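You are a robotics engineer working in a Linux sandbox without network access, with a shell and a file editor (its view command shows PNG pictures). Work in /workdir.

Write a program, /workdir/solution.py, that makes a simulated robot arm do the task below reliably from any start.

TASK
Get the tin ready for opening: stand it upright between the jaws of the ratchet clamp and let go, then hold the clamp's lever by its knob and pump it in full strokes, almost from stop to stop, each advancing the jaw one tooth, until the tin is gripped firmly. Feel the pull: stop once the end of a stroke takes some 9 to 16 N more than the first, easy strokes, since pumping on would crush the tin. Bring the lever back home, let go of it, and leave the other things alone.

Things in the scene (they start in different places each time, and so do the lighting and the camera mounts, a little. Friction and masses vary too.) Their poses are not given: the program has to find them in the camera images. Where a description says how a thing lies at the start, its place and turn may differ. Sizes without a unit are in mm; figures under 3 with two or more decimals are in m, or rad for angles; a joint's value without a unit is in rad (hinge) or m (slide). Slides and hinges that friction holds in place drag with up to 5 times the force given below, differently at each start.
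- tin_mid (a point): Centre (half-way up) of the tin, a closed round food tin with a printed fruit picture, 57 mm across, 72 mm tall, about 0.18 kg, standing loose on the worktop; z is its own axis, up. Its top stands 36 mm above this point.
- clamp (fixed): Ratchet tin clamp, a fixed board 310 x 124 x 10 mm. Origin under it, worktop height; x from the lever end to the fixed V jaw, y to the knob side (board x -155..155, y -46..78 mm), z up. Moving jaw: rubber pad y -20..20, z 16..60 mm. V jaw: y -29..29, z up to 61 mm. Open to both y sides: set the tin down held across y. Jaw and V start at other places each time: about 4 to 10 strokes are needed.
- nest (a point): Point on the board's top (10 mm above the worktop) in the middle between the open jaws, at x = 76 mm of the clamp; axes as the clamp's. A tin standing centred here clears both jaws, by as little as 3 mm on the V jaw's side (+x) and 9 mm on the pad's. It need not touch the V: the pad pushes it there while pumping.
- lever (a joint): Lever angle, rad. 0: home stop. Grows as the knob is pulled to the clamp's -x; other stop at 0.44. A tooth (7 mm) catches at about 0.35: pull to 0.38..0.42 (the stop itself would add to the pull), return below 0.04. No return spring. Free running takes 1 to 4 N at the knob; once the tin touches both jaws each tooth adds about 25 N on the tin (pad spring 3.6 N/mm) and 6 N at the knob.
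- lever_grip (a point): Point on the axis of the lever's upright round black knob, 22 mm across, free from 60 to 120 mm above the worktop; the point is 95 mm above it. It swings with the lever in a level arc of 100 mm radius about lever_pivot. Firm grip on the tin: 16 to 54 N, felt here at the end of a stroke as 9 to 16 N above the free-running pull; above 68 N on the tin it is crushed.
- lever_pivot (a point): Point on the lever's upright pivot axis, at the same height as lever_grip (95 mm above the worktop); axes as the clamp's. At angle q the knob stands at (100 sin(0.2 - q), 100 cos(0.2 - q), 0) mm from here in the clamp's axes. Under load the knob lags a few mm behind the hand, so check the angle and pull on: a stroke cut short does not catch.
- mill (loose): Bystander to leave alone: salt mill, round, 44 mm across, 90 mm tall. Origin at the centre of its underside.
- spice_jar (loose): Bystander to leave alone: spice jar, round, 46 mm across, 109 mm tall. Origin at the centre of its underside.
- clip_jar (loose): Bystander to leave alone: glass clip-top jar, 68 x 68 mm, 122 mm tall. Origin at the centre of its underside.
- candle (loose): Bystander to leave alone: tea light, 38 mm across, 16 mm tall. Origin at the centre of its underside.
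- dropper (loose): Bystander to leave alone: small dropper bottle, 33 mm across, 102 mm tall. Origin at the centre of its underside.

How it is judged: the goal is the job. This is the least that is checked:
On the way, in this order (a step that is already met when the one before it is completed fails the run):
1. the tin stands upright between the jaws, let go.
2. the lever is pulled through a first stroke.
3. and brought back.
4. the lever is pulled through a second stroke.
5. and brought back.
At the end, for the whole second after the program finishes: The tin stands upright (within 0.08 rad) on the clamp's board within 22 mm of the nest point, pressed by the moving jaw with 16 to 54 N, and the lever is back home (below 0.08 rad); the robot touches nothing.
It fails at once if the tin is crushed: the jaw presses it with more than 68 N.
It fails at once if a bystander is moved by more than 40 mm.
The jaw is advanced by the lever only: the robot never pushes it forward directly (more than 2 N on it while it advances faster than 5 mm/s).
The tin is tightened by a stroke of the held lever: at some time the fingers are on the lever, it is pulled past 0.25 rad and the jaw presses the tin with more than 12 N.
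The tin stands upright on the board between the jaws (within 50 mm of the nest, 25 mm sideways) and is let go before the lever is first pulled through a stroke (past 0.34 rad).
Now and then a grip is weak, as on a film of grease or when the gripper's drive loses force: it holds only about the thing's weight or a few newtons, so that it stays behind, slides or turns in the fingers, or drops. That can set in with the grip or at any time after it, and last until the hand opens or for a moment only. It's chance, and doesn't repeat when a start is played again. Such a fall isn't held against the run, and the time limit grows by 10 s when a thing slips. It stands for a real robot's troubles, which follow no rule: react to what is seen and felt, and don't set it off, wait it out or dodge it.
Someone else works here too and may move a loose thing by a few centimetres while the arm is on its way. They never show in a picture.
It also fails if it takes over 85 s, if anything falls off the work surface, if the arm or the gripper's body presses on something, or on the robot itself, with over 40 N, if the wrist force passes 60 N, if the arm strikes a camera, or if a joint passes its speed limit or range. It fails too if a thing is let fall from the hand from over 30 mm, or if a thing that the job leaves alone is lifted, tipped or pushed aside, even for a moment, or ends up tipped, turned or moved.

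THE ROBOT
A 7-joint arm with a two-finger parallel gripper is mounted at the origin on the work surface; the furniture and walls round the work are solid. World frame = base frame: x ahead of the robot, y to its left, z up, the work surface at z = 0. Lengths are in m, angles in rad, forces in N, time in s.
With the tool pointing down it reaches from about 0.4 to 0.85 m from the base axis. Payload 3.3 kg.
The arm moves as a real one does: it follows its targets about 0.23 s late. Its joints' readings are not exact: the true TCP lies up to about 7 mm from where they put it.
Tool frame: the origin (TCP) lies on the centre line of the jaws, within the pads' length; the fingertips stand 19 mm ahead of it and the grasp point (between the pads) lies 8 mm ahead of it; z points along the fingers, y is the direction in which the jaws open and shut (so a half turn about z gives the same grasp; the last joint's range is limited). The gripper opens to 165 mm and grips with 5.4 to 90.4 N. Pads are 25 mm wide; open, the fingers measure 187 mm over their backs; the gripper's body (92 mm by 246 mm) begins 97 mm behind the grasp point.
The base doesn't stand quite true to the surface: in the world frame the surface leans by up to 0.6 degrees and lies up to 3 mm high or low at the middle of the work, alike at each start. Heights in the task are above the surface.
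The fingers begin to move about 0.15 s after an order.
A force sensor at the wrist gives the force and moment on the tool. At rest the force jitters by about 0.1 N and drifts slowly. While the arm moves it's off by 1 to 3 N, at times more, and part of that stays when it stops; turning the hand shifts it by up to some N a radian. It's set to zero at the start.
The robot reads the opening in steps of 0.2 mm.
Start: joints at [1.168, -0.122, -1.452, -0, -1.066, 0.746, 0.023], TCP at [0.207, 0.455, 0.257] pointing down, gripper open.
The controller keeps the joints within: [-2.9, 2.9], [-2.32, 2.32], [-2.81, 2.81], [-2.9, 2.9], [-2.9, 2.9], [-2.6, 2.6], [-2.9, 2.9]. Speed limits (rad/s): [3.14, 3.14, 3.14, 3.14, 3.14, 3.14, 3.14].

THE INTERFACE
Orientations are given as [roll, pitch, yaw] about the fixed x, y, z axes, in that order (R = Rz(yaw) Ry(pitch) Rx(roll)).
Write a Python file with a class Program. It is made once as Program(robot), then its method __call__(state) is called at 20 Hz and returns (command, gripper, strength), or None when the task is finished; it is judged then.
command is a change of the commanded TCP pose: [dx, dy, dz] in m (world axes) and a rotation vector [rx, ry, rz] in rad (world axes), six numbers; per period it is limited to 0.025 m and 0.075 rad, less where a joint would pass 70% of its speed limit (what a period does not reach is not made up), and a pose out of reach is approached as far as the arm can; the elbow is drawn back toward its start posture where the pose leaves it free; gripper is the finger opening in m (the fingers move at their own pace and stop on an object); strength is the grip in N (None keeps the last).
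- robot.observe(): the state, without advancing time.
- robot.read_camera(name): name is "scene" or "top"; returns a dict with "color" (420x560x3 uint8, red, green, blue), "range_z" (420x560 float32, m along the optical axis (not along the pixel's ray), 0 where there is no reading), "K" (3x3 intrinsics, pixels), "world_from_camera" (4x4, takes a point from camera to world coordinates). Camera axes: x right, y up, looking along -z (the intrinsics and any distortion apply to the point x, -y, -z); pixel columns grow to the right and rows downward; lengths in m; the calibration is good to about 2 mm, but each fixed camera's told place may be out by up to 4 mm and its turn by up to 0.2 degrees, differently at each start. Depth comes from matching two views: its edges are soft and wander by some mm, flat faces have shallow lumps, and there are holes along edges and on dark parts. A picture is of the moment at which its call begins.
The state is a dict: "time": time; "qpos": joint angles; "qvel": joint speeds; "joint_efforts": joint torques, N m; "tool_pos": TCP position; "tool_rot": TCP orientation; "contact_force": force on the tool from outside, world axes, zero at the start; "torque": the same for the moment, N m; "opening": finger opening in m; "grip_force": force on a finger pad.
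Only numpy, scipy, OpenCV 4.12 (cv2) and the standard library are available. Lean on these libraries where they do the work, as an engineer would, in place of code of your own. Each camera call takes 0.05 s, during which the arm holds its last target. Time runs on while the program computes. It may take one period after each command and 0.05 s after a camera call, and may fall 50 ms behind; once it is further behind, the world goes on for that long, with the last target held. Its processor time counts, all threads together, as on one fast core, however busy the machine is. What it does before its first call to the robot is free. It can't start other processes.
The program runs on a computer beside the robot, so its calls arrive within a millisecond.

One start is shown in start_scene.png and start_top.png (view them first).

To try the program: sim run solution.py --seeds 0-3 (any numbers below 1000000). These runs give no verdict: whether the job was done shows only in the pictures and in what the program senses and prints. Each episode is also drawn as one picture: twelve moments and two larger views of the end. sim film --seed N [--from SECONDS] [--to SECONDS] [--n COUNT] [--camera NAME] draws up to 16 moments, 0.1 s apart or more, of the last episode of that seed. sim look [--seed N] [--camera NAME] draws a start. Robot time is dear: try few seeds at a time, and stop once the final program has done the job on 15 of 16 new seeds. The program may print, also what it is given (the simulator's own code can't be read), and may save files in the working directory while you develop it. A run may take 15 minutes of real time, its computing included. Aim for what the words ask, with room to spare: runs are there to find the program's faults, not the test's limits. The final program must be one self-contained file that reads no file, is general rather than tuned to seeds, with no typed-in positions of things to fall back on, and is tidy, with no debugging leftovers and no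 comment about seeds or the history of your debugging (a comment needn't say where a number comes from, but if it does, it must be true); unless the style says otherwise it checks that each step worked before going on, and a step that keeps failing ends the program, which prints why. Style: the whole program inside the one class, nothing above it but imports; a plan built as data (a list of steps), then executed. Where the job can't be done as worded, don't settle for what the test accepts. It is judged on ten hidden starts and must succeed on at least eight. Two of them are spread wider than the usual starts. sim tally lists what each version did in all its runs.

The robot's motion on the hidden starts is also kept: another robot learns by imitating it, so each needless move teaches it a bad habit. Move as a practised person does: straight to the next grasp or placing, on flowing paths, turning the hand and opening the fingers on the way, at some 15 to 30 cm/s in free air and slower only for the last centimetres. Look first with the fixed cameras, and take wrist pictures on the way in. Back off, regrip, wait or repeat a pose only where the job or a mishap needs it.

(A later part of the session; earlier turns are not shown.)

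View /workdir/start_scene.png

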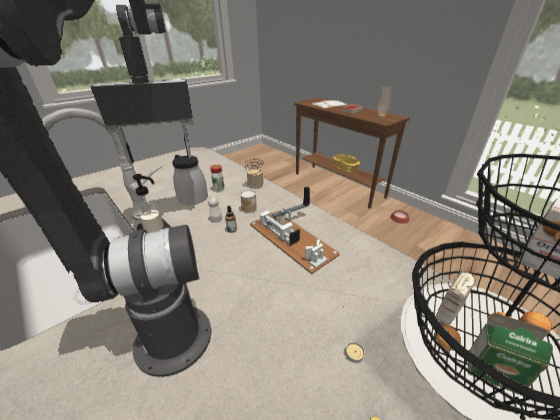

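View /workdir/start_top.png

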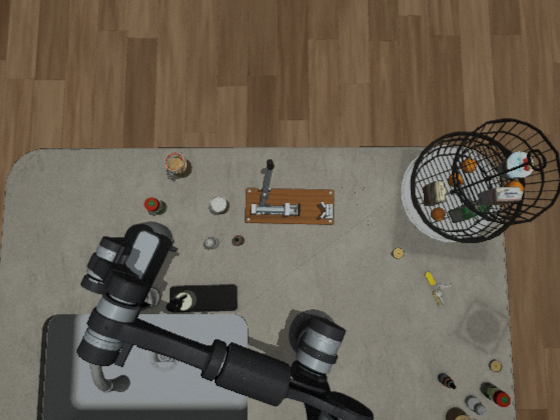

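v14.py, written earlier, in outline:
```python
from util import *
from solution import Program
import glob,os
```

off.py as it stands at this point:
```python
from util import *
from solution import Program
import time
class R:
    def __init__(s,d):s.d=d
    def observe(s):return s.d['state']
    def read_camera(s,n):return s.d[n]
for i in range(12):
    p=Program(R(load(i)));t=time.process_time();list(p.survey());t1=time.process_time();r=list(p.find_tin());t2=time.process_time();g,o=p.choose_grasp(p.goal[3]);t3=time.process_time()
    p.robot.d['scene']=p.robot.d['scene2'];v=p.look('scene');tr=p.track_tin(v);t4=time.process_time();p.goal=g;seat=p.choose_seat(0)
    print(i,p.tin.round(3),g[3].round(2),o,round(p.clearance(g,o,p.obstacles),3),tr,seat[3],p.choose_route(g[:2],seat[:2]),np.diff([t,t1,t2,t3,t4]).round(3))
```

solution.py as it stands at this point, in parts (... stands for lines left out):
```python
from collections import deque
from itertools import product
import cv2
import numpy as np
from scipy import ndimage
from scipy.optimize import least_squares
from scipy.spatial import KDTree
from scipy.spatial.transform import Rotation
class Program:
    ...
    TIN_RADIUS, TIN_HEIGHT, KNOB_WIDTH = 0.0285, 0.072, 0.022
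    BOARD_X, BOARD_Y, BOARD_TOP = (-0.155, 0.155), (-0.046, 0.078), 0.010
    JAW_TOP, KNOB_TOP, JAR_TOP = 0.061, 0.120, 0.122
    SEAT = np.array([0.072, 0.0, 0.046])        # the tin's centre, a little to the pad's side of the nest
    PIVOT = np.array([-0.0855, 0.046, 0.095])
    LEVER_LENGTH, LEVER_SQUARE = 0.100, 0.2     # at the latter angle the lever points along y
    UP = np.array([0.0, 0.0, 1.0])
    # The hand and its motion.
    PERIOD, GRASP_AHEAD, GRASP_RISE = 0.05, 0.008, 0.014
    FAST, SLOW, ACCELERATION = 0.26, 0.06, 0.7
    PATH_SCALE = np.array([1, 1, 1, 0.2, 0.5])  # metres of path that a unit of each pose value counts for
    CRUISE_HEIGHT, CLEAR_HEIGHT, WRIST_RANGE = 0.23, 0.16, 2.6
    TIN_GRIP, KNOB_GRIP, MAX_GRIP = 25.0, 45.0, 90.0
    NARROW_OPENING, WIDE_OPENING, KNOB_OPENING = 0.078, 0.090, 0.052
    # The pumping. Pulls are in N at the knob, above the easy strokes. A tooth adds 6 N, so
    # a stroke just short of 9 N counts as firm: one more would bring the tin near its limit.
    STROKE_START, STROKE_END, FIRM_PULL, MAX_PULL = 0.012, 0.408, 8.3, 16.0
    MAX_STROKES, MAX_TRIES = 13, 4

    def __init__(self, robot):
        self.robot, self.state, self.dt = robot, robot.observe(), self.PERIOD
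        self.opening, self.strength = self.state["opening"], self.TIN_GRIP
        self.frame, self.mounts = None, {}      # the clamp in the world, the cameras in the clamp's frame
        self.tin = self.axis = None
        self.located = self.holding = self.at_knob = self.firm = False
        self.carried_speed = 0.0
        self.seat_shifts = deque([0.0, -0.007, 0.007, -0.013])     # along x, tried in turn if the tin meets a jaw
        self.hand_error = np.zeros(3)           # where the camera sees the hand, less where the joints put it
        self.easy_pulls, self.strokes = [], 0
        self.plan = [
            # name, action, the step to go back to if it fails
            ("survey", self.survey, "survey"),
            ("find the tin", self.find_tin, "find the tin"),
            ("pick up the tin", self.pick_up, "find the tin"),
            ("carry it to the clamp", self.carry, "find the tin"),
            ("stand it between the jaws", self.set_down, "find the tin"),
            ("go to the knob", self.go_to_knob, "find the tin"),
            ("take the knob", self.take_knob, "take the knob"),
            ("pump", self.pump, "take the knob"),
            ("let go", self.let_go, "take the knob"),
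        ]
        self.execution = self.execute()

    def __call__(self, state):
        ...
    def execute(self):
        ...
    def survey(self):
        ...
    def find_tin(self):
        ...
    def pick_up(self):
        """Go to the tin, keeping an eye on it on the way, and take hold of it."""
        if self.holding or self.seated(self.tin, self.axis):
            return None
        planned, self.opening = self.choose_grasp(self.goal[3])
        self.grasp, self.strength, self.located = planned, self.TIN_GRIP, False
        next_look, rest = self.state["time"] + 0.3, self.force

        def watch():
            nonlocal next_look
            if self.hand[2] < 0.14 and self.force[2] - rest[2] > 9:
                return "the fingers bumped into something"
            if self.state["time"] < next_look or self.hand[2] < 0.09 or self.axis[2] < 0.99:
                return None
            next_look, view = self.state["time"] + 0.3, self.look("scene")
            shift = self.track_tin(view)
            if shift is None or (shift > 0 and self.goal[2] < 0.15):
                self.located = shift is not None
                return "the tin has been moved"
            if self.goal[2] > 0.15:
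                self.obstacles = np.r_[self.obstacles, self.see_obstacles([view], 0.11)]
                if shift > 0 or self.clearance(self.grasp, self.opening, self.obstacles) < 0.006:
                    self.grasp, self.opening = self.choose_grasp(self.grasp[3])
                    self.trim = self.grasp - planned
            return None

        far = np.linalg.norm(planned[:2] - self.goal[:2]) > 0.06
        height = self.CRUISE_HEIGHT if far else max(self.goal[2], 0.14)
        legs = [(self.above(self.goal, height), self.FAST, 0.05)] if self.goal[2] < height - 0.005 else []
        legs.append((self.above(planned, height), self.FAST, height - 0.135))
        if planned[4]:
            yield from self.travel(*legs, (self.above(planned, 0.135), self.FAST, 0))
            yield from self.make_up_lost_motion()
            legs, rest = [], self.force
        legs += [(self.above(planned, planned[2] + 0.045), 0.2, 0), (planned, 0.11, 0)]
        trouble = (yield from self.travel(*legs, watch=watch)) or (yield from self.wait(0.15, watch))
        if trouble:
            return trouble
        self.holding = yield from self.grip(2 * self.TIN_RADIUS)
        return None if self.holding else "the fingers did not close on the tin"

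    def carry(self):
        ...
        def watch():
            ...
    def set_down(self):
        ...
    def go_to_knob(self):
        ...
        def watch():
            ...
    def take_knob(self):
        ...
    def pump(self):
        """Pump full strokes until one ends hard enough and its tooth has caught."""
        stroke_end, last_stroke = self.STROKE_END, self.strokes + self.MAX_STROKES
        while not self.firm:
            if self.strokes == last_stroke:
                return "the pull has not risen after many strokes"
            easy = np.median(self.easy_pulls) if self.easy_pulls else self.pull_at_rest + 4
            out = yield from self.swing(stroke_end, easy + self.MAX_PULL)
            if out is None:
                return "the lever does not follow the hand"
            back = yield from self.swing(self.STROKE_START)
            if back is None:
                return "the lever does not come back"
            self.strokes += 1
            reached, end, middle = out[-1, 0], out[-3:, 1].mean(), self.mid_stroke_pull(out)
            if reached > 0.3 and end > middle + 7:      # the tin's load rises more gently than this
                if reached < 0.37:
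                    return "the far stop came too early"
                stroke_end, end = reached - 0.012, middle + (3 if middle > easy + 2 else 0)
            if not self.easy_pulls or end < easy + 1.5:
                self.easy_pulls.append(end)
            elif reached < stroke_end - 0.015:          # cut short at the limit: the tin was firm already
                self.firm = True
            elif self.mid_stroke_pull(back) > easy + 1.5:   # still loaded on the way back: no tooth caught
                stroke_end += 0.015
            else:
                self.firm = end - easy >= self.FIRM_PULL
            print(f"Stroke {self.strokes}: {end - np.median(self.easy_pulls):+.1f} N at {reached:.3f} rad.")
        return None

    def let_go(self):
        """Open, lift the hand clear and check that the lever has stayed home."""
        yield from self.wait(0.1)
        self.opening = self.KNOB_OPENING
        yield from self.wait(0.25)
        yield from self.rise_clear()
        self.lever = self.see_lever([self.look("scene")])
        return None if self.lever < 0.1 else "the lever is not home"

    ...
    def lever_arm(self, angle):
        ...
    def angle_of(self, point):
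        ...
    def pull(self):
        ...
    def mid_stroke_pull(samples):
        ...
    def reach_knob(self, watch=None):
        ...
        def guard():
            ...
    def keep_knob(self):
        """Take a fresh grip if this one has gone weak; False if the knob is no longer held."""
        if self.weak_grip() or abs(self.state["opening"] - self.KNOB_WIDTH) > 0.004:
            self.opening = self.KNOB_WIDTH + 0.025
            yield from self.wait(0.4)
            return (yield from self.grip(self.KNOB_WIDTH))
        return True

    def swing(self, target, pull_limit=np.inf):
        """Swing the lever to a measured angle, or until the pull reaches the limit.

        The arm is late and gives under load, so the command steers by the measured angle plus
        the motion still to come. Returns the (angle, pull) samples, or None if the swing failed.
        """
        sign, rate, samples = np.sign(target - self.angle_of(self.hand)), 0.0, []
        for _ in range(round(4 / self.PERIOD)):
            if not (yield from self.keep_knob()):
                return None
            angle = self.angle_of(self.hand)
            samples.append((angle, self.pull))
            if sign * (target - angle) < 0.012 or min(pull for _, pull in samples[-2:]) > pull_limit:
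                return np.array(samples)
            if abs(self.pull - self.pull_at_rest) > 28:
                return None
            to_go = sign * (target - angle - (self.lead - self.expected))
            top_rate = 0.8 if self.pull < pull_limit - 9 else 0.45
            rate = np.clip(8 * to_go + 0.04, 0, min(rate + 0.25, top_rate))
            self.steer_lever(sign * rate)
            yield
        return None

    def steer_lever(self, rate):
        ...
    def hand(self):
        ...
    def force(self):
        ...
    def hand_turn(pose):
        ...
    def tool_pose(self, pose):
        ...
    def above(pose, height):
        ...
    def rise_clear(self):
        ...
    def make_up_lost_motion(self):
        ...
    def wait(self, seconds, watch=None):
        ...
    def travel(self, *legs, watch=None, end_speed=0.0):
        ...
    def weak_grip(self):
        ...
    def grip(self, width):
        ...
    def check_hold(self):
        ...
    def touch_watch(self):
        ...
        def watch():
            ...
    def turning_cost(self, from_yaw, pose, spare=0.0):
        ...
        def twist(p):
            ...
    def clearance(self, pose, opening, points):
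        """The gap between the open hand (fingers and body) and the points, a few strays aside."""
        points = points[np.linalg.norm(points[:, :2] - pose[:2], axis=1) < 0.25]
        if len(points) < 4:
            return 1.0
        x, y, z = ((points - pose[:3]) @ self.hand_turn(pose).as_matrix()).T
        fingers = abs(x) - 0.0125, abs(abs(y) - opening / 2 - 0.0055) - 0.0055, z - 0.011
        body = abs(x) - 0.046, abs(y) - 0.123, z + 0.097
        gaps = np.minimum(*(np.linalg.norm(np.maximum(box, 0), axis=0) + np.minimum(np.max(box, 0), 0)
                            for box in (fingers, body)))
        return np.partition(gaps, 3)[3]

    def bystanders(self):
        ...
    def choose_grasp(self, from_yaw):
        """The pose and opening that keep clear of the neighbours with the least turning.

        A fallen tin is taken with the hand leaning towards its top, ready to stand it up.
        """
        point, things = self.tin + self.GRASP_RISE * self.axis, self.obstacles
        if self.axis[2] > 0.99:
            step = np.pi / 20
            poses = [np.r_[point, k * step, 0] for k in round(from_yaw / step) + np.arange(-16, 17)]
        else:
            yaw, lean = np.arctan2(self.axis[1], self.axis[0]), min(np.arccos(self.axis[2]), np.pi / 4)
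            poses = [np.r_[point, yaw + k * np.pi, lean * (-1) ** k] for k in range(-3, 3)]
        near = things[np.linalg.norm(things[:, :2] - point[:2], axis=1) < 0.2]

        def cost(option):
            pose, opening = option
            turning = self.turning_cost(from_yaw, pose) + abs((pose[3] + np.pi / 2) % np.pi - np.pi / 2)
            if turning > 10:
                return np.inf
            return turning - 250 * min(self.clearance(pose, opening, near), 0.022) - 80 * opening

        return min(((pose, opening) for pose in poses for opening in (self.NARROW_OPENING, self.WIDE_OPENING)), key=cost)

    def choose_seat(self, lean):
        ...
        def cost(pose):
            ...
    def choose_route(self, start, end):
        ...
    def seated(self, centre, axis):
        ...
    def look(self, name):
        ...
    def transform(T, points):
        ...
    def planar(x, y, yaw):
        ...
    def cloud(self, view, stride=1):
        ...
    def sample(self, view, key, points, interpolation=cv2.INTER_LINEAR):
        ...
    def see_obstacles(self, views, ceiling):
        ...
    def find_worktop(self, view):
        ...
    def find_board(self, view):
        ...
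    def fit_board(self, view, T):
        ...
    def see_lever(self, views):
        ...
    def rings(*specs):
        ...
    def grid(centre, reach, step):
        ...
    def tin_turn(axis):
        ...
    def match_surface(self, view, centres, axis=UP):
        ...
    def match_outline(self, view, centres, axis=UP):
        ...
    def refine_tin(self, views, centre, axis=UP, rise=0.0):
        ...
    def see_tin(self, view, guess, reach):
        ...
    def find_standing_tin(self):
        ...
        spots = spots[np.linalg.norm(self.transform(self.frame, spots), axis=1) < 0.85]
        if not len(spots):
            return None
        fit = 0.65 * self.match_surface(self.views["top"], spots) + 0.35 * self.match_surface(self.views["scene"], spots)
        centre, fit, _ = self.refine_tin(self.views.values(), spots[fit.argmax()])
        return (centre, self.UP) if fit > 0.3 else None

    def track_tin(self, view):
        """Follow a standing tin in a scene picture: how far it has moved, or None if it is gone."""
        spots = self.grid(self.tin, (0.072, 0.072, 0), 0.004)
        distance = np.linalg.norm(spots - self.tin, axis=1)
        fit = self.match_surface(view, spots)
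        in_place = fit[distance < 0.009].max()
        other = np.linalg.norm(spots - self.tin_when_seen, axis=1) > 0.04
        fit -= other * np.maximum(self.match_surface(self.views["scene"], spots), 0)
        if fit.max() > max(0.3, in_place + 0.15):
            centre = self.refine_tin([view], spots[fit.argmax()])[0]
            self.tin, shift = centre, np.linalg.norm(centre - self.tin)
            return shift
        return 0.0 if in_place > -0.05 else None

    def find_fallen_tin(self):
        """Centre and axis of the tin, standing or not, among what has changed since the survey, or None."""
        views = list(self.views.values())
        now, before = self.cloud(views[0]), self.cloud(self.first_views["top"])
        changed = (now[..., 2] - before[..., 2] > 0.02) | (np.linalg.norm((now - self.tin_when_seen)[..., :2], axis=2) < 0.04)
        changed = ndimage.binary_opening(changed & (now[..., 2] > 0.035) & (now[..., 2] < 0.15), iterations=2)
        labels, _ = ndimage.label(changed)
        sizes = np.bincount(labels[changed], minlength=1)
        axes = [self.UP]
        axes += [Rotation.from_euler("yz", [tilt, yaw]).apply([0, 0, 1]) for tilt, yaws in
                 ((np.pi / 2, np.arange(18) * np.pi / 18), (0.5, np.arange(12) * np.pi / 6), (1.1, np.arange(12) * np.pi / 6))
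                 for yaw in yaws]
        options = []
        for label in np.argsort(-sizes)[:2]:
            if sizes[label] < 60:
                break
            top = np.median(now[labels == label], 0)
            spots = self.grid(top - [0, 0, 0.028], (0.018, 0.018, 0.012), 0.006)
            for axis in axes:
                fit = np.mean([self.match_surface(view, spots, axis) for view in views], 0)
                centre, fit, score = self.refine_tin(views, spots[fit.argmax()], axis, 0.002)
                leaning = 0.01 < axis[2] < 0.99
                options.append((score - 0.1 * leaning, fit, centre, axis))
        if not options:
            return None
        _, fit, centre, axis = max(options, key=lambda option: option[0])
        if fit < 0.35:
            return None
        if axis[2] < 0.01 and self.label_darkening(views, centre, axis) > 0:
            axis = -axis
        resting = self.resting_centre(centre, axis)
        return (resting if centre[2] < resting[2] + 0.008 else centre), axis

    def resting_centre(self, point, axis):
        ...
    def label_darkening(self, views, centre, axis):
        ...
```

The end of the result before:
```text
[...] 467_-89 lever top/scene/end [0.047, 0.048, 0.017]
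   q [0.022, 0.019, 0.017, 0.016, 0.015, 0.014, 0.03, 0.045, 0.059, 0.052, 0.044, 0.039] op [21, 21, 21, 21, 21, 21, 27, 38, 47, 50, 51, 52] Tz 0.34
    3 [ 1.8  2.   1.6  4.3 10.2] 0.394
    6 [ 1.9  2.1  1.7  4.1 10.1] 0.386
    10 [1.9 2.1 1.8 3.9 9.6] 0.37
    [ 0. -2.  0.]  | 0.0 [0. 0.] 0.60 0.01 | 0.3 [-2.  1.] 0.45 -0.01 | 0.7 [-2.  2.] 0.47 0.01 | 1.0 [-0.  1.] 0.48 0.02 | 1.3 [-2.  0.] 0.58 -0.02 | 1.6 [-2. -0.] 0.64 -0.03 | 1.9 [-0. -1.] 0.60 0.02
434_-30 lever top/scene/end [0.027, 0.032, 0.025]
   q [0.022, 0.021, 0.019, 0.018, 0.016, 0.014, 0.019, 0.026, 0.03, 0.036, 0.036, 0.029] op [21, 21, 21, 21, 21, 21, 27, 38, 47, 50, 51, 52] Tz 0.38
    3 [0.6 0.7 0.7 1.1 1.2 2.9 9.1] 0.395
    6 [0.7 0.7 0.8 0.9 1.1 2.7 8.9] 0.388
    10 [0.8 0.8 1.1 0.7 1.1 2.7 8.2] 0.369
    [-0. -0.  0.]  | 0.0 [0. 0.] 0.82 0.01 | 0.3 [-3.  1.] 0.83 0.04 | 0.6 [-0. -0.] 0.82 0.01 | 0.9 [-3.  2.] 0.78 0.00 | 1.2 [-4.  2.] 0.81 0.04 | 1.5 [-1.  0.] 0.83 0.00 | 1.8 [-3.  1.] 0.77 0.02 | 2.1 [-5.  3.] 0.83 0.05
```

```bash
cd /workdir; python3 - <<'E'
s=open('solution.py').read()
def rep(a,b):
    global s
    assert s.count(a)==1,(s.count(a),a)
    s=s.replace(a,b)
def between(a,b,new):
    global s
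    i=s.index(a);j=s.index(b,i);s=s[:i]+new+s[j:]
between('''            out = yield from self.swing(''','''    def let_go''','''            self.strength = self.KNOB_GRIP
            out = yield from self.swing(stroke_end, pull_limit=easy + self.MAX_PULL)
            if out is None:
                return "the lever does not follow the hand"
            self.strokes += 1
            reached, end, middle = out[-1, 0], out[-5:, 1].mean(), self.mid_stroke_pull(out)
            if reached > 0.3 and end > middle + 7:      # the tin's load rises more gently than this
                if reached < 0.37:
                    return "the far stop came too early"
                stroke_end, end = reached - 0.012, middle + (3 if middle > easy + 2 else 0)
            if not self.easy_pulls or end < easy + 1.5:
                self.easy_pulls.append(end)
            extra = end - np.median(self.easy_pulls)
            print(f"Stroke {self.strokes}: {extra:+.1f} N at {reached:.3f} rad.")
            hard, cut_short = extra >= self.FIRM_PULL, reached < stroke_end - 0.015
            back = yield from self.swing(self.STROKE_START, ease_below=easy if hard else -np.inf)
            if back is None:
                return "the lever does not come back"
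            caught = self.mid_stroke_pull(back) < easy + 1.5    # the tooth has taken the load off the lever
            self.firm = hard and (caught or cut_short)          # only a tin that is firm already cuts a stroke short
            if not caught:
                stroke_end += 0.015
        return None

''')
rep("def swing(self, target, pull_limit=np.inf):","def swing(self, target, pull_limit=np.inf, ease_below=-np.inf):")
rep('''the motion still to come. Returns the (angle, pull) samples, or None if the swing failed.
''','''the motion still to come. Once the pull is below ease_below the grip is eased, so that no twist
        is left in it to flick the lever on letting go. Returns the (angle, pull) samples, or None.
''')
rep('''            to_go = sign *''','''            if self.pull < ease_below and angle < 0.3:
                self.strength = self.LIGHT_GRIP
            to_go = sign *''')
rep("TIN_GRIP, KNOB_GRIP, MAX_GRIP = 25.0, 45.0, 90.0","LIGHT_GRIP, TIN_GRIP, KNOB_GRIP, MAX_GRIP = 9.0, 25.0, 45.0, 90.0")
between("    def track_tin(self","    def find_fallen_tin",'''    def track_tin(self, view):
        """Follow a standing tin in a scene picture: how far it has moved, or None if it is gone."""
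        _, fit_here, score_here = self.refine_tin([view], self.tin)
        spots = self.grid(self.tin, (0.072, 0.072, 0), 0.004)
        elsewhere = np.linalg.norm(spots - self.tin_when_seen, axis=1) > 0.04
        lookalikes = elsewhere * np.maximum(self.match_surface(self.views["scene"], spots), 0)
        centre, fit, score = self.refine_tin([view], spots[np.argmax(self.match_surface(view, spots) - lookalikes)])
        shift = np.linalg.norm(centre - self.tin)
        if fit > 0.25 and shift > 0.009 and score > score_here - 0.05:
            self.tin = centre
            return shift
        return 0.0 if fit_here > -0.05 else None

''')
rep("points = points[np.linalg.norm(points[:, :2] - pose[:2], axis=1) < 0.25]","points = points[np.linalg.norm(points[:, :2] - pose[:2], axis=1) < 0.18 + 0.4 * abs(pose[4])]")
rep('''z + 0.097
''','''z + 0.097
        wrist = abs(x) - 0.12, abs(y) - 0.12, z + 0.28
''')
rep('''gaps = np.minimum(*(np.linalg.norm(np.maximum(box, 0), axis=0) + np.minimum(np.max(box, 0), 0)
                            for box in (fingers, body)))''','''gaps = np.min([np.linalg.norm(np.maximum(box, 0), axis=0) + np.minimum(np.max(box, 0), 0)
                       for box in (fingers, body, wrist)], 0)''')
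rep("(fingers and body)","(fingers, body and wrist)")
rep("near = things[np.linalg.norm(things[:, :2] - point[:2], axis=1) < 0.2]\n","")
rep("self.clearance(pose, opening, near)","self.clearance(pose, opening, self.obstacles)")
rep("point, things = self.tin + self.GRASP_RISE * self.axis, self.obstacles","point = self.tin + self.GRASP_RISE * self.axis")
s=s.replace("for k in range(-3, 3)]\n        \n","for k in range(-3, 3)]\n\n")
rep('''        self.grasp, self.strength, self.located = planned, self.TIN_GRIP, False
''','''        self.grasp, self.strength, self.located = planned, self.TIN_GRIP, False
        if self.clearance(planned, self.opening, self.obstacles) < -0.004:
            return "there is no room for the hand"
''')
open('solution.py','w').write(s)
E
cat > v15.py <<'E'
from v14 import *
import time
for f in FS:
    D,P=views(f);p.views={'top':P[0][4],'scene':P[1][4]};p.frame=D['frame'];p.tin=p.tin_when_seen=p.find_standing_tin()[0]
    t=time.process_time();o=[(round(t,1),p.track_tin(v)) for tag,n,t,h,v in P if tag=='pick up the tin'];print(f,[(a,None if b is None else round(b*1e3)) for a,b in o],(time.process_time()-t)/len(o))
E
OMP_NUM_THREADS=1 python3 v15.py;  OMP_NUM_THREADS=1 python3 off.py | cut -c1-150
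```

```text
455_-23 [(0.3, 0), (0.7, 0), (1.0, 0), (1.3, 0), (1.6, 0), (1.9, 0), (2.2, 0)] 0.019779402857142858
502_-77 [(0.3, 0), (0.6, 0), (1.0, 0), (1.3, 0), (1.6, 0), (1.9, 0)] 0.01838139783333333
430_-12 [(0.3, 0), (0.7, 0), (1.0, 0), (1.3, 0), (1.6, 25), (1.9, 0), (2.2, 0)] 0.019885958142857145
510_-25 [(0.3, 0), (0.6, 0), (0.9, 0), (1.2, 14), (1.5, 0), (1.8, 0), (2.1, 0), (2.4, 0), (2.7, 0)] 0.018497303333333326
455_-27 [(0.3, 0), (0.6, 0), (1.0, 0), (1.3, 0), (1.6, 0), (1.9, 0), (2.2, 0)] 0.020949007999999974
511_105 [(0.3, 0), (0.6, 0), (0.9, 0), (1.2, 0), (1.5, 29), (1.8, 0), (2.1, 0)] 0.019072565000000034
467_-89 [(0.3, 0), (0.7, 0), (1.0, 0), (1.3, 0), (1.6, 0), (1.9, 0)] 0.020140144500000012
434_-30 [(0.3, 0), (0.6, 0), (0.9, 0), (1.2, 0), (1.5, 0), (1.8, 0), (2.1, 0)] 0.02160369100000002
0 [-0.406 -0.194  0.036] 0.0 0.09 0.032 0.0 0.0 (array([-0.11919582, -0.07742486]), 0.061) [0.122 0.054 0.05  0.025]
1 [-0.258  0.065  0.036] -0.47 0.09 0.038 0.0 0.0 (array([-0.06017196,  0.02612892]), 0.061) [0.083 0.046 0.039 0.024]
2 [-0.472 -0.089  0.036] -0.47 0.09 0.023 0.0 0.0 (array([-0.14558032, -0.03555217]), 0.061) [0.087 0.05  0.038 0.02 ]
3 [-0.386 -0.049  0.036] -0.47 0.09 0.022 0.0 0.0 (array([-0.11446412,  0.01006971]), 0.061) [0.073 0.046 0.039 0.019]
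4 [-0.499 -0.01   0.036] -0.16 0.09 0.023 0.0 0.0 (array([-0.30004309,  0.05351015]), 0.061) [0.105 0.053 0.051 0.022]
5 [-0.257 -0.083  0.036] 0.0 0.09 0.062 0.0 0.0 (array([-0.0596675 , -0.03329481]), 0.061) [0.088 0.041 0.045 0.022]
6 [-0.291  0.037  0.036] -0.63 0.09 0.053 0.0 0.0 (array([-0.07320571,  0.01489515]), 0.061) [0.087 0.044 0.047 0.022]
7 [-0.245 -0.225  0.036] 0.0 0.09 0.035 0.0 0.0 (array([-0.05466562, -0.09003809]), 0.061) [0.073 0.038 0.035 0.018]
8 [-0.325 -0.015  0.036] -0.31 0.09 0.022 0.0 0.0 (array([-0.0867982 , -0.00611165]), 0.061) [0.077 0.038 0.049 0.022]
9 [-0.469  0.074  0.036] -0.47 0.09 0.04 0.0 0.0 (array([-0.14445437,  0.02968858]), 0.061) [0.084 0.05  0.046 0.023]
10 [-0.418 -0.117  0.036] -0.16 0.09 0.051 0.0 0.0 (array([-0.12407973, -0.04669591]), 0.061) [0.09  0.052 0.045 0.025]
11 [-0.219 -0.219  0.036] 0.0 0.09 0.062 0.0 0.0 (array([-0.04429523, -0.08752521]), 0.061) [0.093 0.05  0.044 0.022]
```

```bash
cd /workdir; python3 - <<'E'
s=open('solution.py').read()
a="        if fit > 0.25 and shift > 0.009 and score > score_here - 0.05:\n"
assert a in s
s=s.replace(a,"        margin = 0.3 if shift > 0.02 else -0.05     # after a small move both fits land on the tin\n        if fit > 0.25 and shift > 0.009 and score > score_here + margin:\n")
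open('solution.py','w').write(s)
E
cat solution.py harness.txt > dev.py; sim run dev.py --seeds 102,108-118 | grep -v -E "^ *>|drawn|Stroke.* [+-]0\.|printed|grip .* True|route bend .*0.061 seat .0.072 0.    0.06  0.    0. "
```

```text
seed 102: ran (28.77 s, 0.07 s of it while the program computed)
  peaks (forces smoothed over 0.04 s; joint_speed as a share of its limit): {'wrist_N': 13.23, 'joint_speed': 0.49}; upsets: ['tin was moved 26 mm at 1.3 s']
        lever 0.125
        grasp [-0.331  0.148  0.05  -0.628  0.   ] 0.09 clear 0.071
        track 1.57 0.024696283631730962 [-0.356  0.109  0.219]
        grasp [-0.345  0.128  0.05  -0.628  0.   ] 0.09 clear 0.069
        see 5.22 [-1.4 -1.   9. ] 0.53
        see 5.47 [-1.1 -1.4  7.2] 0.51
        see 8.67 [-0.2 -1.5 -0. ] 0.82
    Stroke 5: +5.3 N at 0.398 rad.
    Stroke 6: +11.0 N at 0.397 rad.
        lever 0.054
    Done: the tin is held firmly after 6 strokes and the lever is home.
    /workdir/logs/430_-12 pivot [-0.0888  0.0488  0.098 ] [ 0.     -0.0012  0.    ]
seed 108: ran (37.08 s, 0.07 s of it while the program computed)
  peaks (forces smoothed over 0.04 s; joint_speed as a share of its limit): {'wrist_N': 8.13, 'joint_speed': 0.47}; upsets: ['tin was moved 27 mm at 1.1 s']
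        lever 0.061
        grasp [-0.382 -0.052  0.05  -0.471  0.   ] 0.09 clear 0.052
        track 1.23 0.024441229101468575 [-0.458 -0.126  0.239]
        grasp [-0.364 -0.068  0.05  -0.471  0.   ] 0.09 clear 0.044
    'carry it to the clamp' failed at 4.4 s: the grip went weak. Back to 'find the tin'.
        see 6.53 [-1.5 -5.7  8.5] 0.46
        see 6.78 [-1.  -6.9 10.5] 0.44
        see 9.97 [-0.4 -1.7  0. ] 0.85
    Stroke 7: +1.7 N at 0.398 rad.
    Stroke 8: +7.4 N at 0.398 rad.
    Stroke 9: +13.8 N at 0.397 rad.
        lever 0.002
    Done: the tin is held firmly after 9 strokes and the lever is home.
    /workdir/logs/514_-107 pivot [-0.0923  0.055   0.0982] [ 0.     -0.0063  0.    ]
seed 109: ran (28.53 s, 0.08 s of it while the program computed)
  peaks (forces smoothed over 0.04 s; joint_speed as a share of its limit): {'wrist_N': 10.69, 'joint_speed': 0.48}
        lever 0.07
        grasp [-0.246  0.113  0.05  -0.471  0.   ] 0.09 clear 0.089
        see 5.13 [-4.1 -6.1  9.2] 0.51
        see 5.33 [-4.3 -7.6 10.6] 0.46
        see 8.58 [-2.4 -0.6 -0. ] 0.86
    Stroke 5: +2.7 N at 0.398 rad.
    Stroke 6: +8.5 N at 0.399 rad.
        lever 0.01
    Done: the tin is held firmly after 6 strokes and the lever is home.
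    /workdir/logs/442_-10 pivot [-0.0907  0.0552  0.098 ] [ 0.     -0.0069  0.    ]
seed 110: ran (32.88 s, 0.08 s of it while the program computed)
  peaks (forces smoothed over 0.04 s; joint_speed as a share of its limit): {'wrist_N': 10.0, 'joint_speed': 0.47}
        lever 0.021
        grasp [-0.311  0.057  0.05  -0.628  0.   ] 0.09 clear 0.048
        see 4.78 [-5.5 -8.7 10.3] 0.5
        see 4.98 [-6.3 -8.3  9.2] 0.49
        see 8.28 [1.2 0.5 0. ] 0.73
    Stroke 6: +1.9 N at 0.397 rad.
    Stroke 7: +8.0 N at 0.397 rad.
    Stroke 8: +14.3 N at 0.396 rad.
        lever 0.005
    Done: the tin is held firmly after 8 strokes and the lever is home.
    /workdir/logs/499_69 pivot [-0.0889  0.0565  0.0981] [ 0.     -0.0085  0.    ]
seed 111: ran (30.95 s, 0.05 s of it while the program computed)
  peaks (forces smoothed over 0.04 s; joint_speed as a share of its limit): {'wrist_N': 12.49, 'joint_speed': 0.46}
        lever 0.032
        grasp [-0.214  0.104  0.05  -0.314  0.   ] 0.09 clear 0.102
        see 4.95 [-5.1 -5.3  8.6] 0.65
        see 5.15 [-5.3 -3.7  8.1] 0.65
        see 8.55 [-1.2  1.7  0. ] 0.82
    Stroke 5: +1.5 N at 0.397 rad.
    Stroke 6: +7.2 N at 0.399 rad.
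    Stroke 7: +13.1 N at 0.396 rad.
        lever 0.0
    Done: the tin is held firmly after 7 strokes and the lever is home.
    /workdir/logs/427_28 pivot [-0.091   0.0529  0.0981] [ 0.     -0.0045  0.    ]
seed 112: ran (36.53 s, 0.07 s of it while the program computed)
  peaks (forces smoothed over 0.04 s; joint_speed as a share of its limit): {'wrist_N': 8.69, 'joint_speed': 0.44}
        lever 0.026
        grasp [-0.322 -0.142  0.05   0.     0.   ] 0.09 clear 0.044
        see 4.92 [-0.8  4.   6. ] 0.7
        see 5.12 [-3.  -1.1  6.9] 0.75
        see 8.47 [-1. -4.  0.] 0.64
    Stroke 8: +5.3 N at 0.397 rad.
    Stroke 9: +11.6 N at 0.396 rad.
        lever 0.0
    Done: the tin is held firmly after 9 strokes and the lever is home.
    /workdir/logs/506_-7 pivot [-0.089   0.0465  0.0981] [0.     0.0015 0.    ]
seed 113: ran (27.88 s, 0.08 s of it while the program computed)
  peaks (forces smoothed over 0.04 s; joint_speed as a share of its limit): {'wrist_N': 10.13, 'joint_speed': 0.47}
        lever 0.006
        grasp [-0.269 -0.01   0.05  -0.157  0.   ] 0.09 clear 0.057
        see 4.93 [-7.3 -3.8  6. ] 0.52
        see 5.13 [-7.7 -3.1  6.2] 0.55
        see 8.38 [-0.4  0.4  0. ] 0.83
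    Stroke 5: +3.2 N at 0.398 rad.
    Stroke 6: +8.8 N at 0.397 rad.
        lever 0.0
    Done: the tin is held firmly after 6 strokes and the lever is home.
    /workdir/logs/469_-29 pivot [-0.087   0.0509  0.0979] [ 0.     -0.0034  0.    ]
seed 114: ran (28.87 s, 0.07 s of it while the program computed)
  peaks (forces smoothed over 0.04 s; joint_speed as a share of its limit): {'wrist_N': 16.11, 'joint_speed': 0.48}
        lever 0.12
        grasp [-0.367 -0.039  0.05  -0.471  0.   ] 0.09 clear 0.061
        route bend -0.06 0.122 seat [0.072 0.    0.06  0.    0.   ]
        see 4.97 [-3.2 -7.4  7.7] 0.65
        see 5.22 [-3.4 -4.   6.9] 0.52
        see 5.47 [-2.6 -6.9  8.5] 0.52
        see 8.62 [0.  1.4 0. ] 0.83
    Stroke 5: +6.4 N at 0.398 rad.
    Stroke 6: +12.5 N at 0.398 rad.
        lever 0.019
    Done: the tin is held firmly after 6 strokes and the lever is home.
    /workdir/logs/458_-13 pivot [-0.087   0.0543  0.098 ] [ 0.     -0.0069  0.    ]
seed 115: ran (41.37 s, 0.07 s of it while the program computed)
  peaks (forces smoothed over 0.04 s; joint_speed as a share of its limit): {'wrist_N': 9.78, 'joint_speed': 0.47}
        lever 0.031
        grasp [-0.429 -0.065  0.05  -0.314  0.   ] 0.09 clear 0.063
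        see 5.32 [-2.  -3.5  9.1] 0.63
        see 5.52 [-3.5 -0.1  9.8] 0.52
        see 8.92 [ 0.2 -1.1  0. ] 0.74
    Stroke 9: +2.2 N at 0.397 rad.
    Stroke 10: +8.1 N at 0.400 rad.
    Stroke 11: +14.2 N at 0.396 rad.
        lever 0.008
    Done: the tin is held firmly after 11 strokes and the lever is home.
    /workdir/logs/499_-89 pivot [-0.0913  0.0502  0.0982] [ 0.     -0.0018  0.    ]
seed 116: ran (30.63 s, 0.08 s of it while the program computed)
  peaks (forces smoothed over 0.04 s; joint_speed as a share of its limit): {'wrist_N': 14.37, 'joint_speed': 0.48}
        lever 0.056
        grasp [-0.296  0.025  0.05  -0.471  0.   ] 0.09 clear 0.032
        see 4.93 [-5.9 -4.6  9.2] 0.57
        see 5.13 [-4.5 -4.9  9.7] 0.45
        see 8.33 [ 1.3 -0.9  0. ] 0.82
    Stroke 6: +5.8 N at 0.396 rad.
    Stroke 7: +12.0 N at 0.397 rad.
        lever 0.023
    Done: the tin is held firmly after 7 strokes and the lever is home.
    /workdir/logs/462_-42 pivot [-0.0878  0.0523  0.098 ] [ 0.     -0.0047  0.    ]
seed 117: ran (32.62 s, 0.07 s of it while the program computed)
  peaks (forces smoothed over 0.04 s; joint_speed as a share of its limit): {'wrist_N': 12.34, 'joint_speed': 0.46}; upsets: ['tin was moved 29 mm at 1.0 s']
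        lever 0.021
        grasp [-0.426 -0.083  0.05   0.314  0.   ] 0.09 clear 0.024
        track 1.23 0.029247608855331123 [-0.42  -0.172  0.235]
        grasp [-0.455 -0.077  0.05  -0.942  0.   ] 0.09 clear 0.022
        route bend -0.0 0.122 seat [0.072 0.    0.06  0.    0.   ]
        see 6.42 [2.9 0.  6.6] 0.67
        see 6.62 [2.4 0.3 7.9] 0.66
        see 6.83 [2.5 0.9 5.8] 0.63
        see 10.18 [-4.6 -6.9  0. ] 0.8
    Stroke 6: +4.3 N at 0.396 rad.
    Stroke 7: +10.3 N at 0.396 rad.
        lever 0.0
    Done: the tin is held firmly after 7 strokes and the lever is home.
    /workdir/logs/450_-17 pivot [-0.0921  0.0482  0.0982] [0.     0.0003 0.    ]
seed 118: ran (33.93 s, 0.07 s of it while the program computed)
  peaks (forces smoothed over 0.04 s; joint_speed as a share of its limit): {'wrist_N': 9.66, 'joint_speed': 0.46}; upsets: ['tin was moved 15 mm at 1.7 s']
        lever 0.054
        grasp [-0.297  0.074  0.05  -0.314  0.   ] 0.09 clear 1.0
        track 1.88 0.01403915775863508 [-0.32   0.026  0.223]
        grasp [-0.303  0.062  0.05  -0.314  0.   ] 0.09 clear 0.168
        see 5.22 [-4.3 -8.2  7.6] 0.52
        see 5.42 [-3.6 -8.4  7. ] 0.57
        see 8.72 [ 1.2 -1.2  0. ] 0.88
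    Stroke 6: +1.3 N at 0.398 rad.
    Stroke 7: +7.1 N at 0.397 rad.
    Stroke 8: +13.2 N at 0.397 rad.
        lever 0.0
    Done: the tin is held firmly after 8 strokes and the lever is home.
    /workdir/logs/501_-10 pivot [-0.0891  0.0563  0.098 ] [ 0.     -0.0083  0.    ]
12 run
```

```bash
cd /workdir; cat > v16.py <<'E'
from v14 import *
from scipy.spatial.transform import Rotation as R
rows=[]
for f in('430_-12','462_-42','450_-17'):
    D,P=views(f);L=D['log'];k=[l for l in L if l['tag']=='let go'];print(f,'q',[round(float(l['q']),3) for l in k[:14]],'Tz',k[0]['torque'][2].round(2),k[0]['force'].round(1),k[4]['grip_force'])
    r=[]
    for tag,n,t,h,v in [P[1],P[-1],P[-3],P[-2]]:
        c=p.PIVOT+p.lever_arm(0) if tag in('survey','let go') else h-[0,0,.02] if tag[0]=='c' else p.SEAT
        T=np.linalg.inv(v['T']);K=v['K']
        def uv(x):x=p.transform(T,x);return np.array([K[0,2]-K[0,0]*x[0]/x[2],K[1,2]+K[1,1]*x[1]/x[2]])
        u=uv(c).astype(int);im=up(v['color'][u[1]-24:u[1]+24,u[0]-24:u[0]+24,::-1],7,cv2.INTER_CUBIC)
        if tag in('survey','let go'):
          for a in(0,.08):cv2.line(im,*[((uv(p.PIVOT+p.lever_arm(a)+[0,0,z])-u+24.5)*7).astype(int) for z in(-.035,.025)],(0,255,255))
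        r.append(im)
    rows.append(np.hstack(r))
cv2.imwrite('t.png',np.vstack(rows))
W=D['frame']
for l in L[::2]:
    if 6.2<l['time']<9.6:print(f"{l['time']:.2f}",l['goal'].round(3),l['hand'].round(3),(R.from_matrix(W[:3,:3]).inv()*R.from_euler('xyz',l['tool_rot'])).as_euler('xyz').round(2),l['force'].round(1),round(l['opening']*1e3,1),round(l['grip_force']))
E
python3 v16.py
```

View /workdir/t.png

```text
430_-12 q [0.019, 0.012, 0.006, 0.002, 0.0, -0.0, -0.013, -0.026, -0.033, -0.037, -0.039, -0.039, -0.037, -0.034] Tz -0.05 [-1.4  0.   1.4] 9.004476182162762
462_-42 q [0.016, 0.009, 0.003, -0.0, -0.001, -0.001, -0.015, -0.029, -0.037, -0.042, -0.042, -0.04, -0.036, -0.03] Tz -0.03 [-0.3 -0.   0.5] 9.005494304001331
450_-17 q [0.018, 0.012, 0.006, 0.003, 0.002, 0.001, -0.008, -0.015, -0.019, -0.023, -0.026, -0.027, -0.03, -0.03] Tz 0.02 [-0.3 -4.  -1.4] 9.003948010504246
6.28 [ 0.014 -0.009  0.207  0.     0.   ] [-0.056 -0.016  0.214] [-3.14  0.   -0.  ] [-0.4  1.2  0.1] 56.9 25
6.38 [ 0.039 -0.005  0.206  0.     0.   ] [-0.03  -0.012  0.214] [-3.14  0.    0.  ] [ 0.1 -1.4  0. ] 56.9 25
6.53 [ 0.066 -0.001  0.184  0.     0.   ] [ 0.008 -0.006  0.214] [-3.14  0.    0.  ] [-0.2 -1.5 -3.6] 56.9 25
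6.62 [ 0.069 -0.     0.164  0.     0.   ] [ 0.03  -0.003  0.212] [-3.13  0.   -0.  ] [-2.3 -0.2  1.2] 56.9 25
6.78 [ 0.069 -0.     0.142  0.     0.   ] [0.057 0.001 0.194] [-3.13  0.   -0.  ] [ 2.3  1.6 -1.3] 56.9 25
6.92 [ 0.069 -0.     0.131  0.     0.   ] [0.065 0.002 0.169] [-3.13  0.   -0.  ] [-0.3  0.5 -1.4] 56.9 25
7.03 [ 0.069 -0.     0.125  0.     0.   ] [0.067 0.001 0.154] [-3.14  0.   -0.  ] [-0.4  0.4 -1. ] 56.9 25
7.12 [ 0.069 -0.     0.119  0.     0.   ] [0.068 0.001 0.142] [-3.14  0.   -0.  ] [-1.4 -0.1 -0.8] 56.9 25
7.22 [ 0.069 -0.     0.113  0.     0.   ] [0.068 0.001 0.134] [-3.14  0.    0.  ] [-0.3  0.6 -2.3] 56.9 25
7.33 [ 0.069 -0.     0.107  0.     0.   ] [0.068 0.001 0.127] [-3.14  0.    0.  ] [-0.1  0.8 -1.2] 56.9 25
7.42 [ 0.069 -0.     0.101  0.     0.   ] [0.067 0.001 0.12 ] [-3.14  0.    0.  ] [-2.1  0.  -1.7] 56.9 25
7.53 [ 0.069 -0.     0.095  0.     0.   ] [0.068 0.001 0.114] [-3.14  0.    0.  ] [ 0.1 -0.1 -1.2] 56.9 25
7.62 [ 0.069 -0.     0.089  0.     0.   ] [0.068 0.001 0.108] [-3.14  0.    0.  ] [-0.6  0.7 -2.2] 56.9 25
7.72 [ 0.069 -0.     0.083  0.     0.   ] [0.068 0.001 0.102] [-3.14  0.    0.  ] [-1.9  0.7 -1.3] 56.9 25
7.83 [ 0.069 -0.     0.077  0.     0.   ] [0.069 0.001 0.096] [-3.14  0.    0.  ] [-1.5 -0.  -1.5] 56.9 25
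7.92 [ 0.069 -0.     0.071  0.     0.   ] [0.069 0.001 0.09 ] [-3.14  0.    0.  ] [-0.8  0.1 -2.3] 56.9 25
8.03 [ 0.069 -0.     0.066  0.     0.   ] [0.069 0.001 0.084] [-3.14  0.   -0.  ] [ 0.   0.7 -2.1] 56.9 25
8.12 [ 0.069 -0.     0.064  0.     0.   ] [0.069 0.001 0.078] [-3.14  0.   -0.  ] [-0.6 -0.2 -1.7] 56.9 25
8.22 [ 0.069 -0.     0.062  0.     0.   ] [0.069 0.    0.072] [-3.14  0.   -0.  ] [-0.8 -0.8 -1.7] 56.9 25
8.32 [ 0.069 -0.     0.06   0.     0.   ] [0.069 0.    0.069] [-3.14  0.   -0.  ] [-0.5  0.3 -1.6] 56.9 25
8.43 [ 0.069 -0.     0.058  0.     0.   ] [0.069 0.001 0.066] [-3.14  0.   -0.  ] [-0.2  0.4 -1.2] 56.9 25
8.53 [ 0.069 -0.     0.057  0.     0.   ] [0.069 0.001 0.064] [-3.14  0.   -0.  ] [ 0.1 -0.1 -1.5] 56.9 25
8.62 [ 0.069 -0.     0.055  0.     0.   ] [0.069 0.001 0.062] [-3.14  0.   -0.  ] [ 0.2 -0.  -1. ] 56.9 25
8.72 [ 0.069 -0.     0.06   0.     0.   ] [0.069 0.001 0.062] [-3.14  0.    0.  ] [-1.1 -1.4 11.2] 56.9 25
8.82 [ 0.069 -0.     0.06   0.     0.   ] [0.069 0.001 0.062] [-3.14  0.    0.  ] [-1.2 -1.9 12.5] 56.9 25
8.93 [ 0.069 -0.     0.06   0.     0.   ] [0.069 0.001 0.062] [-3.14  0.    0.  ] [-1.2 -1.4 11.6] 56.9 25
9.03 [ 0.069 -0.     0.062  0.     0.   ] [0.069 0.001 0.062] [-3.14  0.    0.  ] [ 0.  -0.5 -0.3] 71.8 0
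9.12 [ 0.069 -0.     0.071  0.     0.   ] [0.069 0.002 0.062] [-3.14  0.    0.  ] [-0.1  0.2  0.2] 77.2 0
9.22 [ 0.069 -0.     0.086  0.     0.   ] [ 0.069 -0.001  0.062] [ 3.14  0.   -0.  ] [-1.3 -0.  -0.8] 77.9 0
9.32 [ 0.069 -0.     0.109  0.     0.   ] [ 0.069 -0.002  0.068] [ 3.14  0.   -0.  ] [-0.3 -0.6 -2.4] 77.9 0
9.43 [ 0.068  0.001  0.135 -0.018  0.   ] [ 0.069 -0.001  0.081] [ 3.14  0.   -0.  ] [-3.2 -2.2 -3.2] 77.9 0
9.53 [ 0.062  0.007  0.154 -0.091  0.   ] [0.069 0.001 0.1  ] [-3.14  0.   -0.  ] [-1.1  1.3 -0.9] 77.9 0
```

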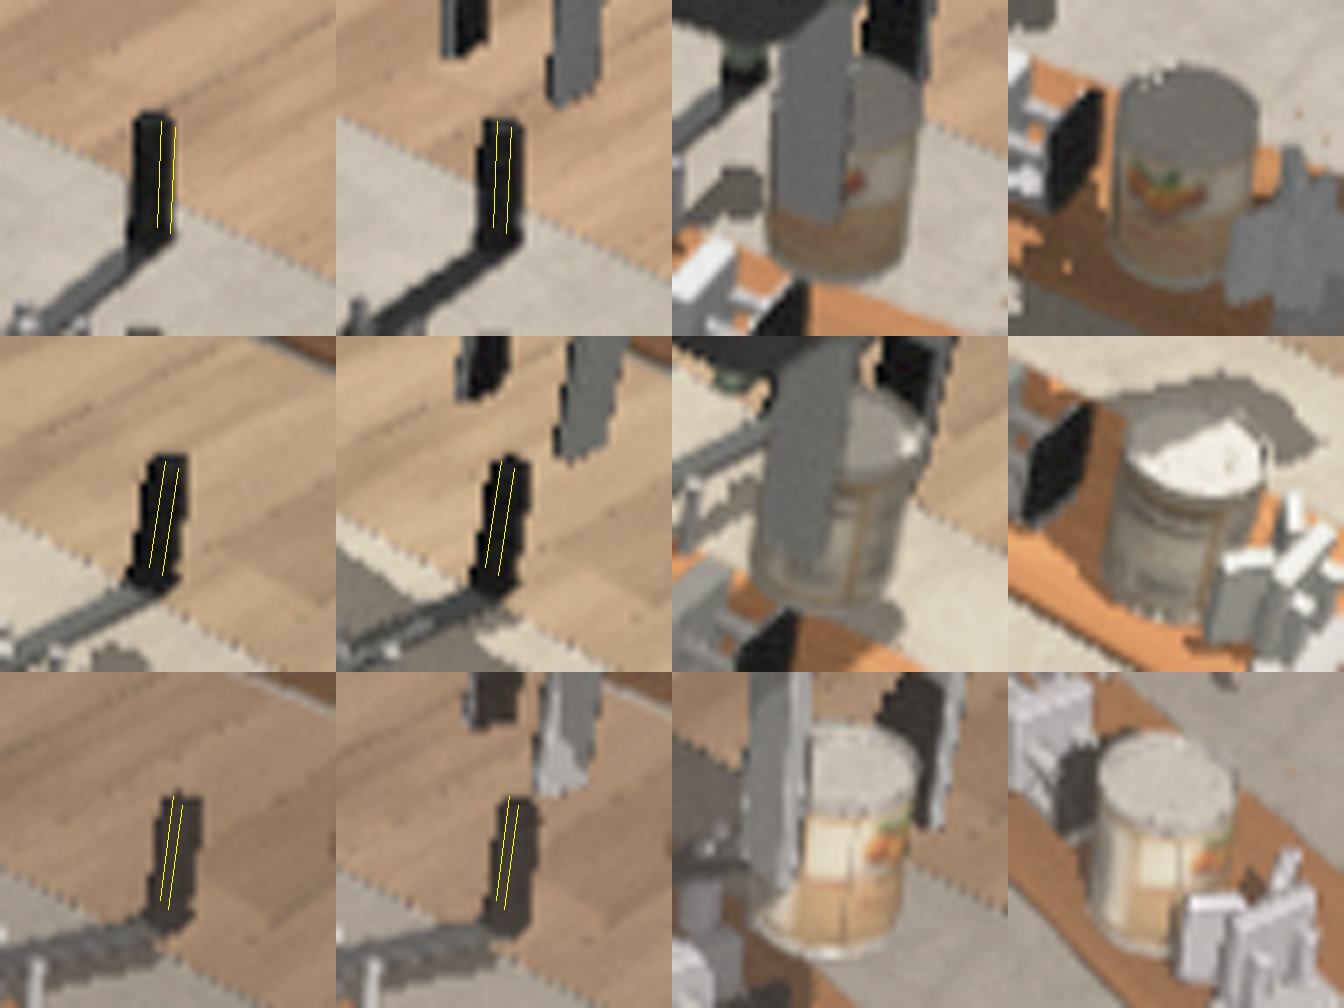

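```bash
cd /workdir; cat > v17.py <<'E'
from v14 import *
for f in sorted(glob.glob('logs/*.pics')):
    f=f[5:-5];D,P=views(f);V={'top':P[0][4],'scene':P[1][4]}
    s=p.cloud(V['top']).reshape(-1,3);s=s[abs(s[:,2]-.072)<.01]*[1,1,0]+[0,0,.036];W=p.transform(D['frame'],s);k=np.linalg.norm(W,axis=1)<.85;s=s[k];W=W[k]
    a=p.match_surface(V['top'],s);b=p.match_surface(V['scene'],s);m=.65*a+.35*b;o=f
    for _ in range(3):
        i=m.argmax();c,fit,sc=p.refine_tin(V.values(),s[i]);o+=f' | {W[i,:2].round(2)} m{m[i]:.2f} fit{fit:.2f} sc{sc:.2f}';m[np.linalg.norm(s-s[i],axis=1)<.04]=-1
    print(o)
E
python3 v17.py
```

```text
414_-95 | [0.44 0.4 ] m0.71 fit0.66 sc1.67 | [0.12 0.41] m0.39 fit0.50 sc1.42 | [-0.21 -0.51] m0.12 fit0.12 sc0.25
427_28 | [0.54 0.24] m0.78 fit0.77 sc1.58 | [0.12 0.41] m0.43 fit0.50 sc1.44 | [-0.21 -0.5 ] m0.12 fit0.10 sc0.25
430_-12 | [0.5  0.34] m0.58 fit0.58 sc1.65 | [0.12 0.42] m0.47 fit0.54 sc1.22 | [-0.2  -0.52] m0.12 fit0.05 sc0.32
434_-30 | [0.46 0.34] m0.90 fit0.84 sc1.90 | [0.12 0.41] m0.41 fit0.51 sc1.46 | [-0.22 -0.51] m0.10 fit0.11 sc0.34
442_-10 | [0.52 0.25] m0.72 fit0.68 sc1.72 | [0.12 0.41] m0.37 fit0.41 sc1.49 | [ 0.39 -0.47] m0.02 fit0.10 sc0.92
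450_-17 | [0.46 0.42] m0.82 fit0.78 sc1.73 | [0.12 0.41] m0.30 fit0.43 sc1.33 | [-0.22 -0.5 ] m0.04 fit0.07 sc0.28
453_-115 | [0.47 0.36] m0.63 fit0.62 sc1.65 | [0.12 0.42] m0.40 fit0.49 sc1.39 | [-0.21 -0.52] m0.14 fit0.11 sc0.32
455_-23 | [0.48 0.29] m0.71 fit0.64 sc1.72 | [0.12 0.42] m0.43 fit0.51 sc1.36 | [-0.2  -0.51] m0.09 fit-0.08 sc0.32
455_-27 | [0.44 0.24] m0.84 fit0.84 sc1.82 | [0.12 0.42] m0.49 fit0.55 sc1.39 | [-0.21 -0.51] m0.17 fit0.12 sc0.32
458_-13 | [0.35 0.33] m0.74 fit0.52 sc1.55 | [0.12 0.42] m0.44 fit0.42 sc1.40 | [-0.21 -0.51] m0.09 fit0.03 sc0.21
462_-42 | [0.45 0.25] m0.73 fit0.59 sc1.64 | [0.12 0.42] m0.40 fit0.57 sc1.49 | [ 0.39 -0.46] m0.04 fit0.08 sc0.88
467_-89 | [0.47 0.38] m0.77 fit0.70 sc1.54 | [0.12 0.41] m0.40 fit0.52 sc1.49 | [ 0.4  -0.45] m0.02 fit0.06 sc0.87
469_-29 | [0.49 0.24] m0.78 fit0.73 sc1.82 | [0.12 0.42] m0.35 fit0.54 sc1.59 | [-0.21 -0.51] m0.14 fit0.05 sc0.36
469_100 | [0.4  0.41] m0.66 fit0.62 sc1.70 | [0.12 0.42] m0.45 fit0.54 sc1.32 | [-0.2  -0.51] m0.07 fit-0.10 sc0.32
476_-56 | [0.41 0.24] m0.65 fit0.63 sc1.52 | [0.12 0.42] m0.47 fit0.53 sc1.53 | [0.33 0.36] m0.04 fit0.12 sc0.59
495_30 | [0.51 0.3 ] m0.66 fit0.61 sc1.69 | [0.12 0.42] m0.50 fit0.51 sc1.64 | [ 0.62 -0.56] m0.02 fit0.00 sc0.68
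498_19 | [0.39 0.39] m0.69 fit0.62 sc1.70 | [0.12 0.41] m0.38 fit0.39 sc1.38 | [-0.21 -0.51] m0.11 fit-0.01 sc0.38
499_-89 | [0.47 0.34] m0.65 fit0.57 sc1.62 | [0.12 0.41] m0.34 fit0.46 sc1.43 | [-0.21 -0.51] m0.03 fit-0.03 sc0.23
499_69 | [0.45 0.38] m0.79 fit0.76 sc1.71 | [0.12 0.42] m0.45 fit0.49 sc1.47 | [ 0.56 -0.63] m0.02 fit0.01 sc0.51
501_-10 | [0.57 0.29] m0.66 fit0.64 sc1.66 | [0.12 0.42] m0.44 fit0.49 sc1.49 | [-0.22 -0.5 ] m0.05 fit0.09 sc0.30
502_-77 | [0.45 0.35] m0.63 fit0.64 sc1.76 | [0.12 0.42] m0.53 fit0.56 sc1.61 | [-0.2  -0.51] m0.08 fit-0.03 sc0.23
506_-7 | [0.48 0.34] m0.72 fit0.74 sc1.77 | [0.12 0.42] m0.40 fit0.55 sc1.43 | [ 0.33 -0.55] m0.06 fit0.01 sc0.68
507_-80 | [0.53 0.36] m0.63 fit0.56 sc1.54 | [0.12 0.42] m0.35 fit0.45 sc1.14 | [0.31 0.38] m0.04 fit0.07 sc0.46
510_-25 | [0.51 0.44] m0.67 fit0.62 sc1.80 | [0.13 0.42] m0.47 fit0.44 sc1.35 | [-0.21 -0.5 ] m0.05 fit0.04 sc0.20
510_-62 | [0.42 0.26] m0.70 fit0.66 sc1.74 | [0.13 0.41] m0.42 fit0.36 sc1.21 | [-0.21 -0.52] m0.14 fit0.04 sc0.34
511_105 | [0.43 0.35] m0.80 fit0.70 sc1.77 | [0.12 0.42] m0.41 fit0.42 sc1.29 | [-0.21 -0.51] m0.10 fit-0.03 sc0.28
514_-107 | [0.43 0.27] m0.64 fit0.62 sc1.60 | [0.13 0.41] m0.50 fit0.52 sc1.26 | [-0.21 -0.5 ] m0.05 fit-0.02 sc0.20
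516_-86 | [0.48 0.34] m0.78 fit0.73 sc1.64 | [0.12 0.41] m0.26 fit0.37 sc1.24 | [-0.21 -0.52] m0.05 fit-0.01 sc0.27
520_109 | [0.54 0.38] m0.61 fit0.58 sc1.51 | [0.12 0.42] m0.40 fit0.47 sc1.48 | [-0.21 -0.51] m0.16 fit0.09 sc0.30
544_-49 | [0.51 0.43] m0.70 fit0.68 sc1.74 | [0.12 0.42] m0.41 fit0.45 sc1.45 | [0.33 0.37] m0.07 fit-0.00 sc0.56
```

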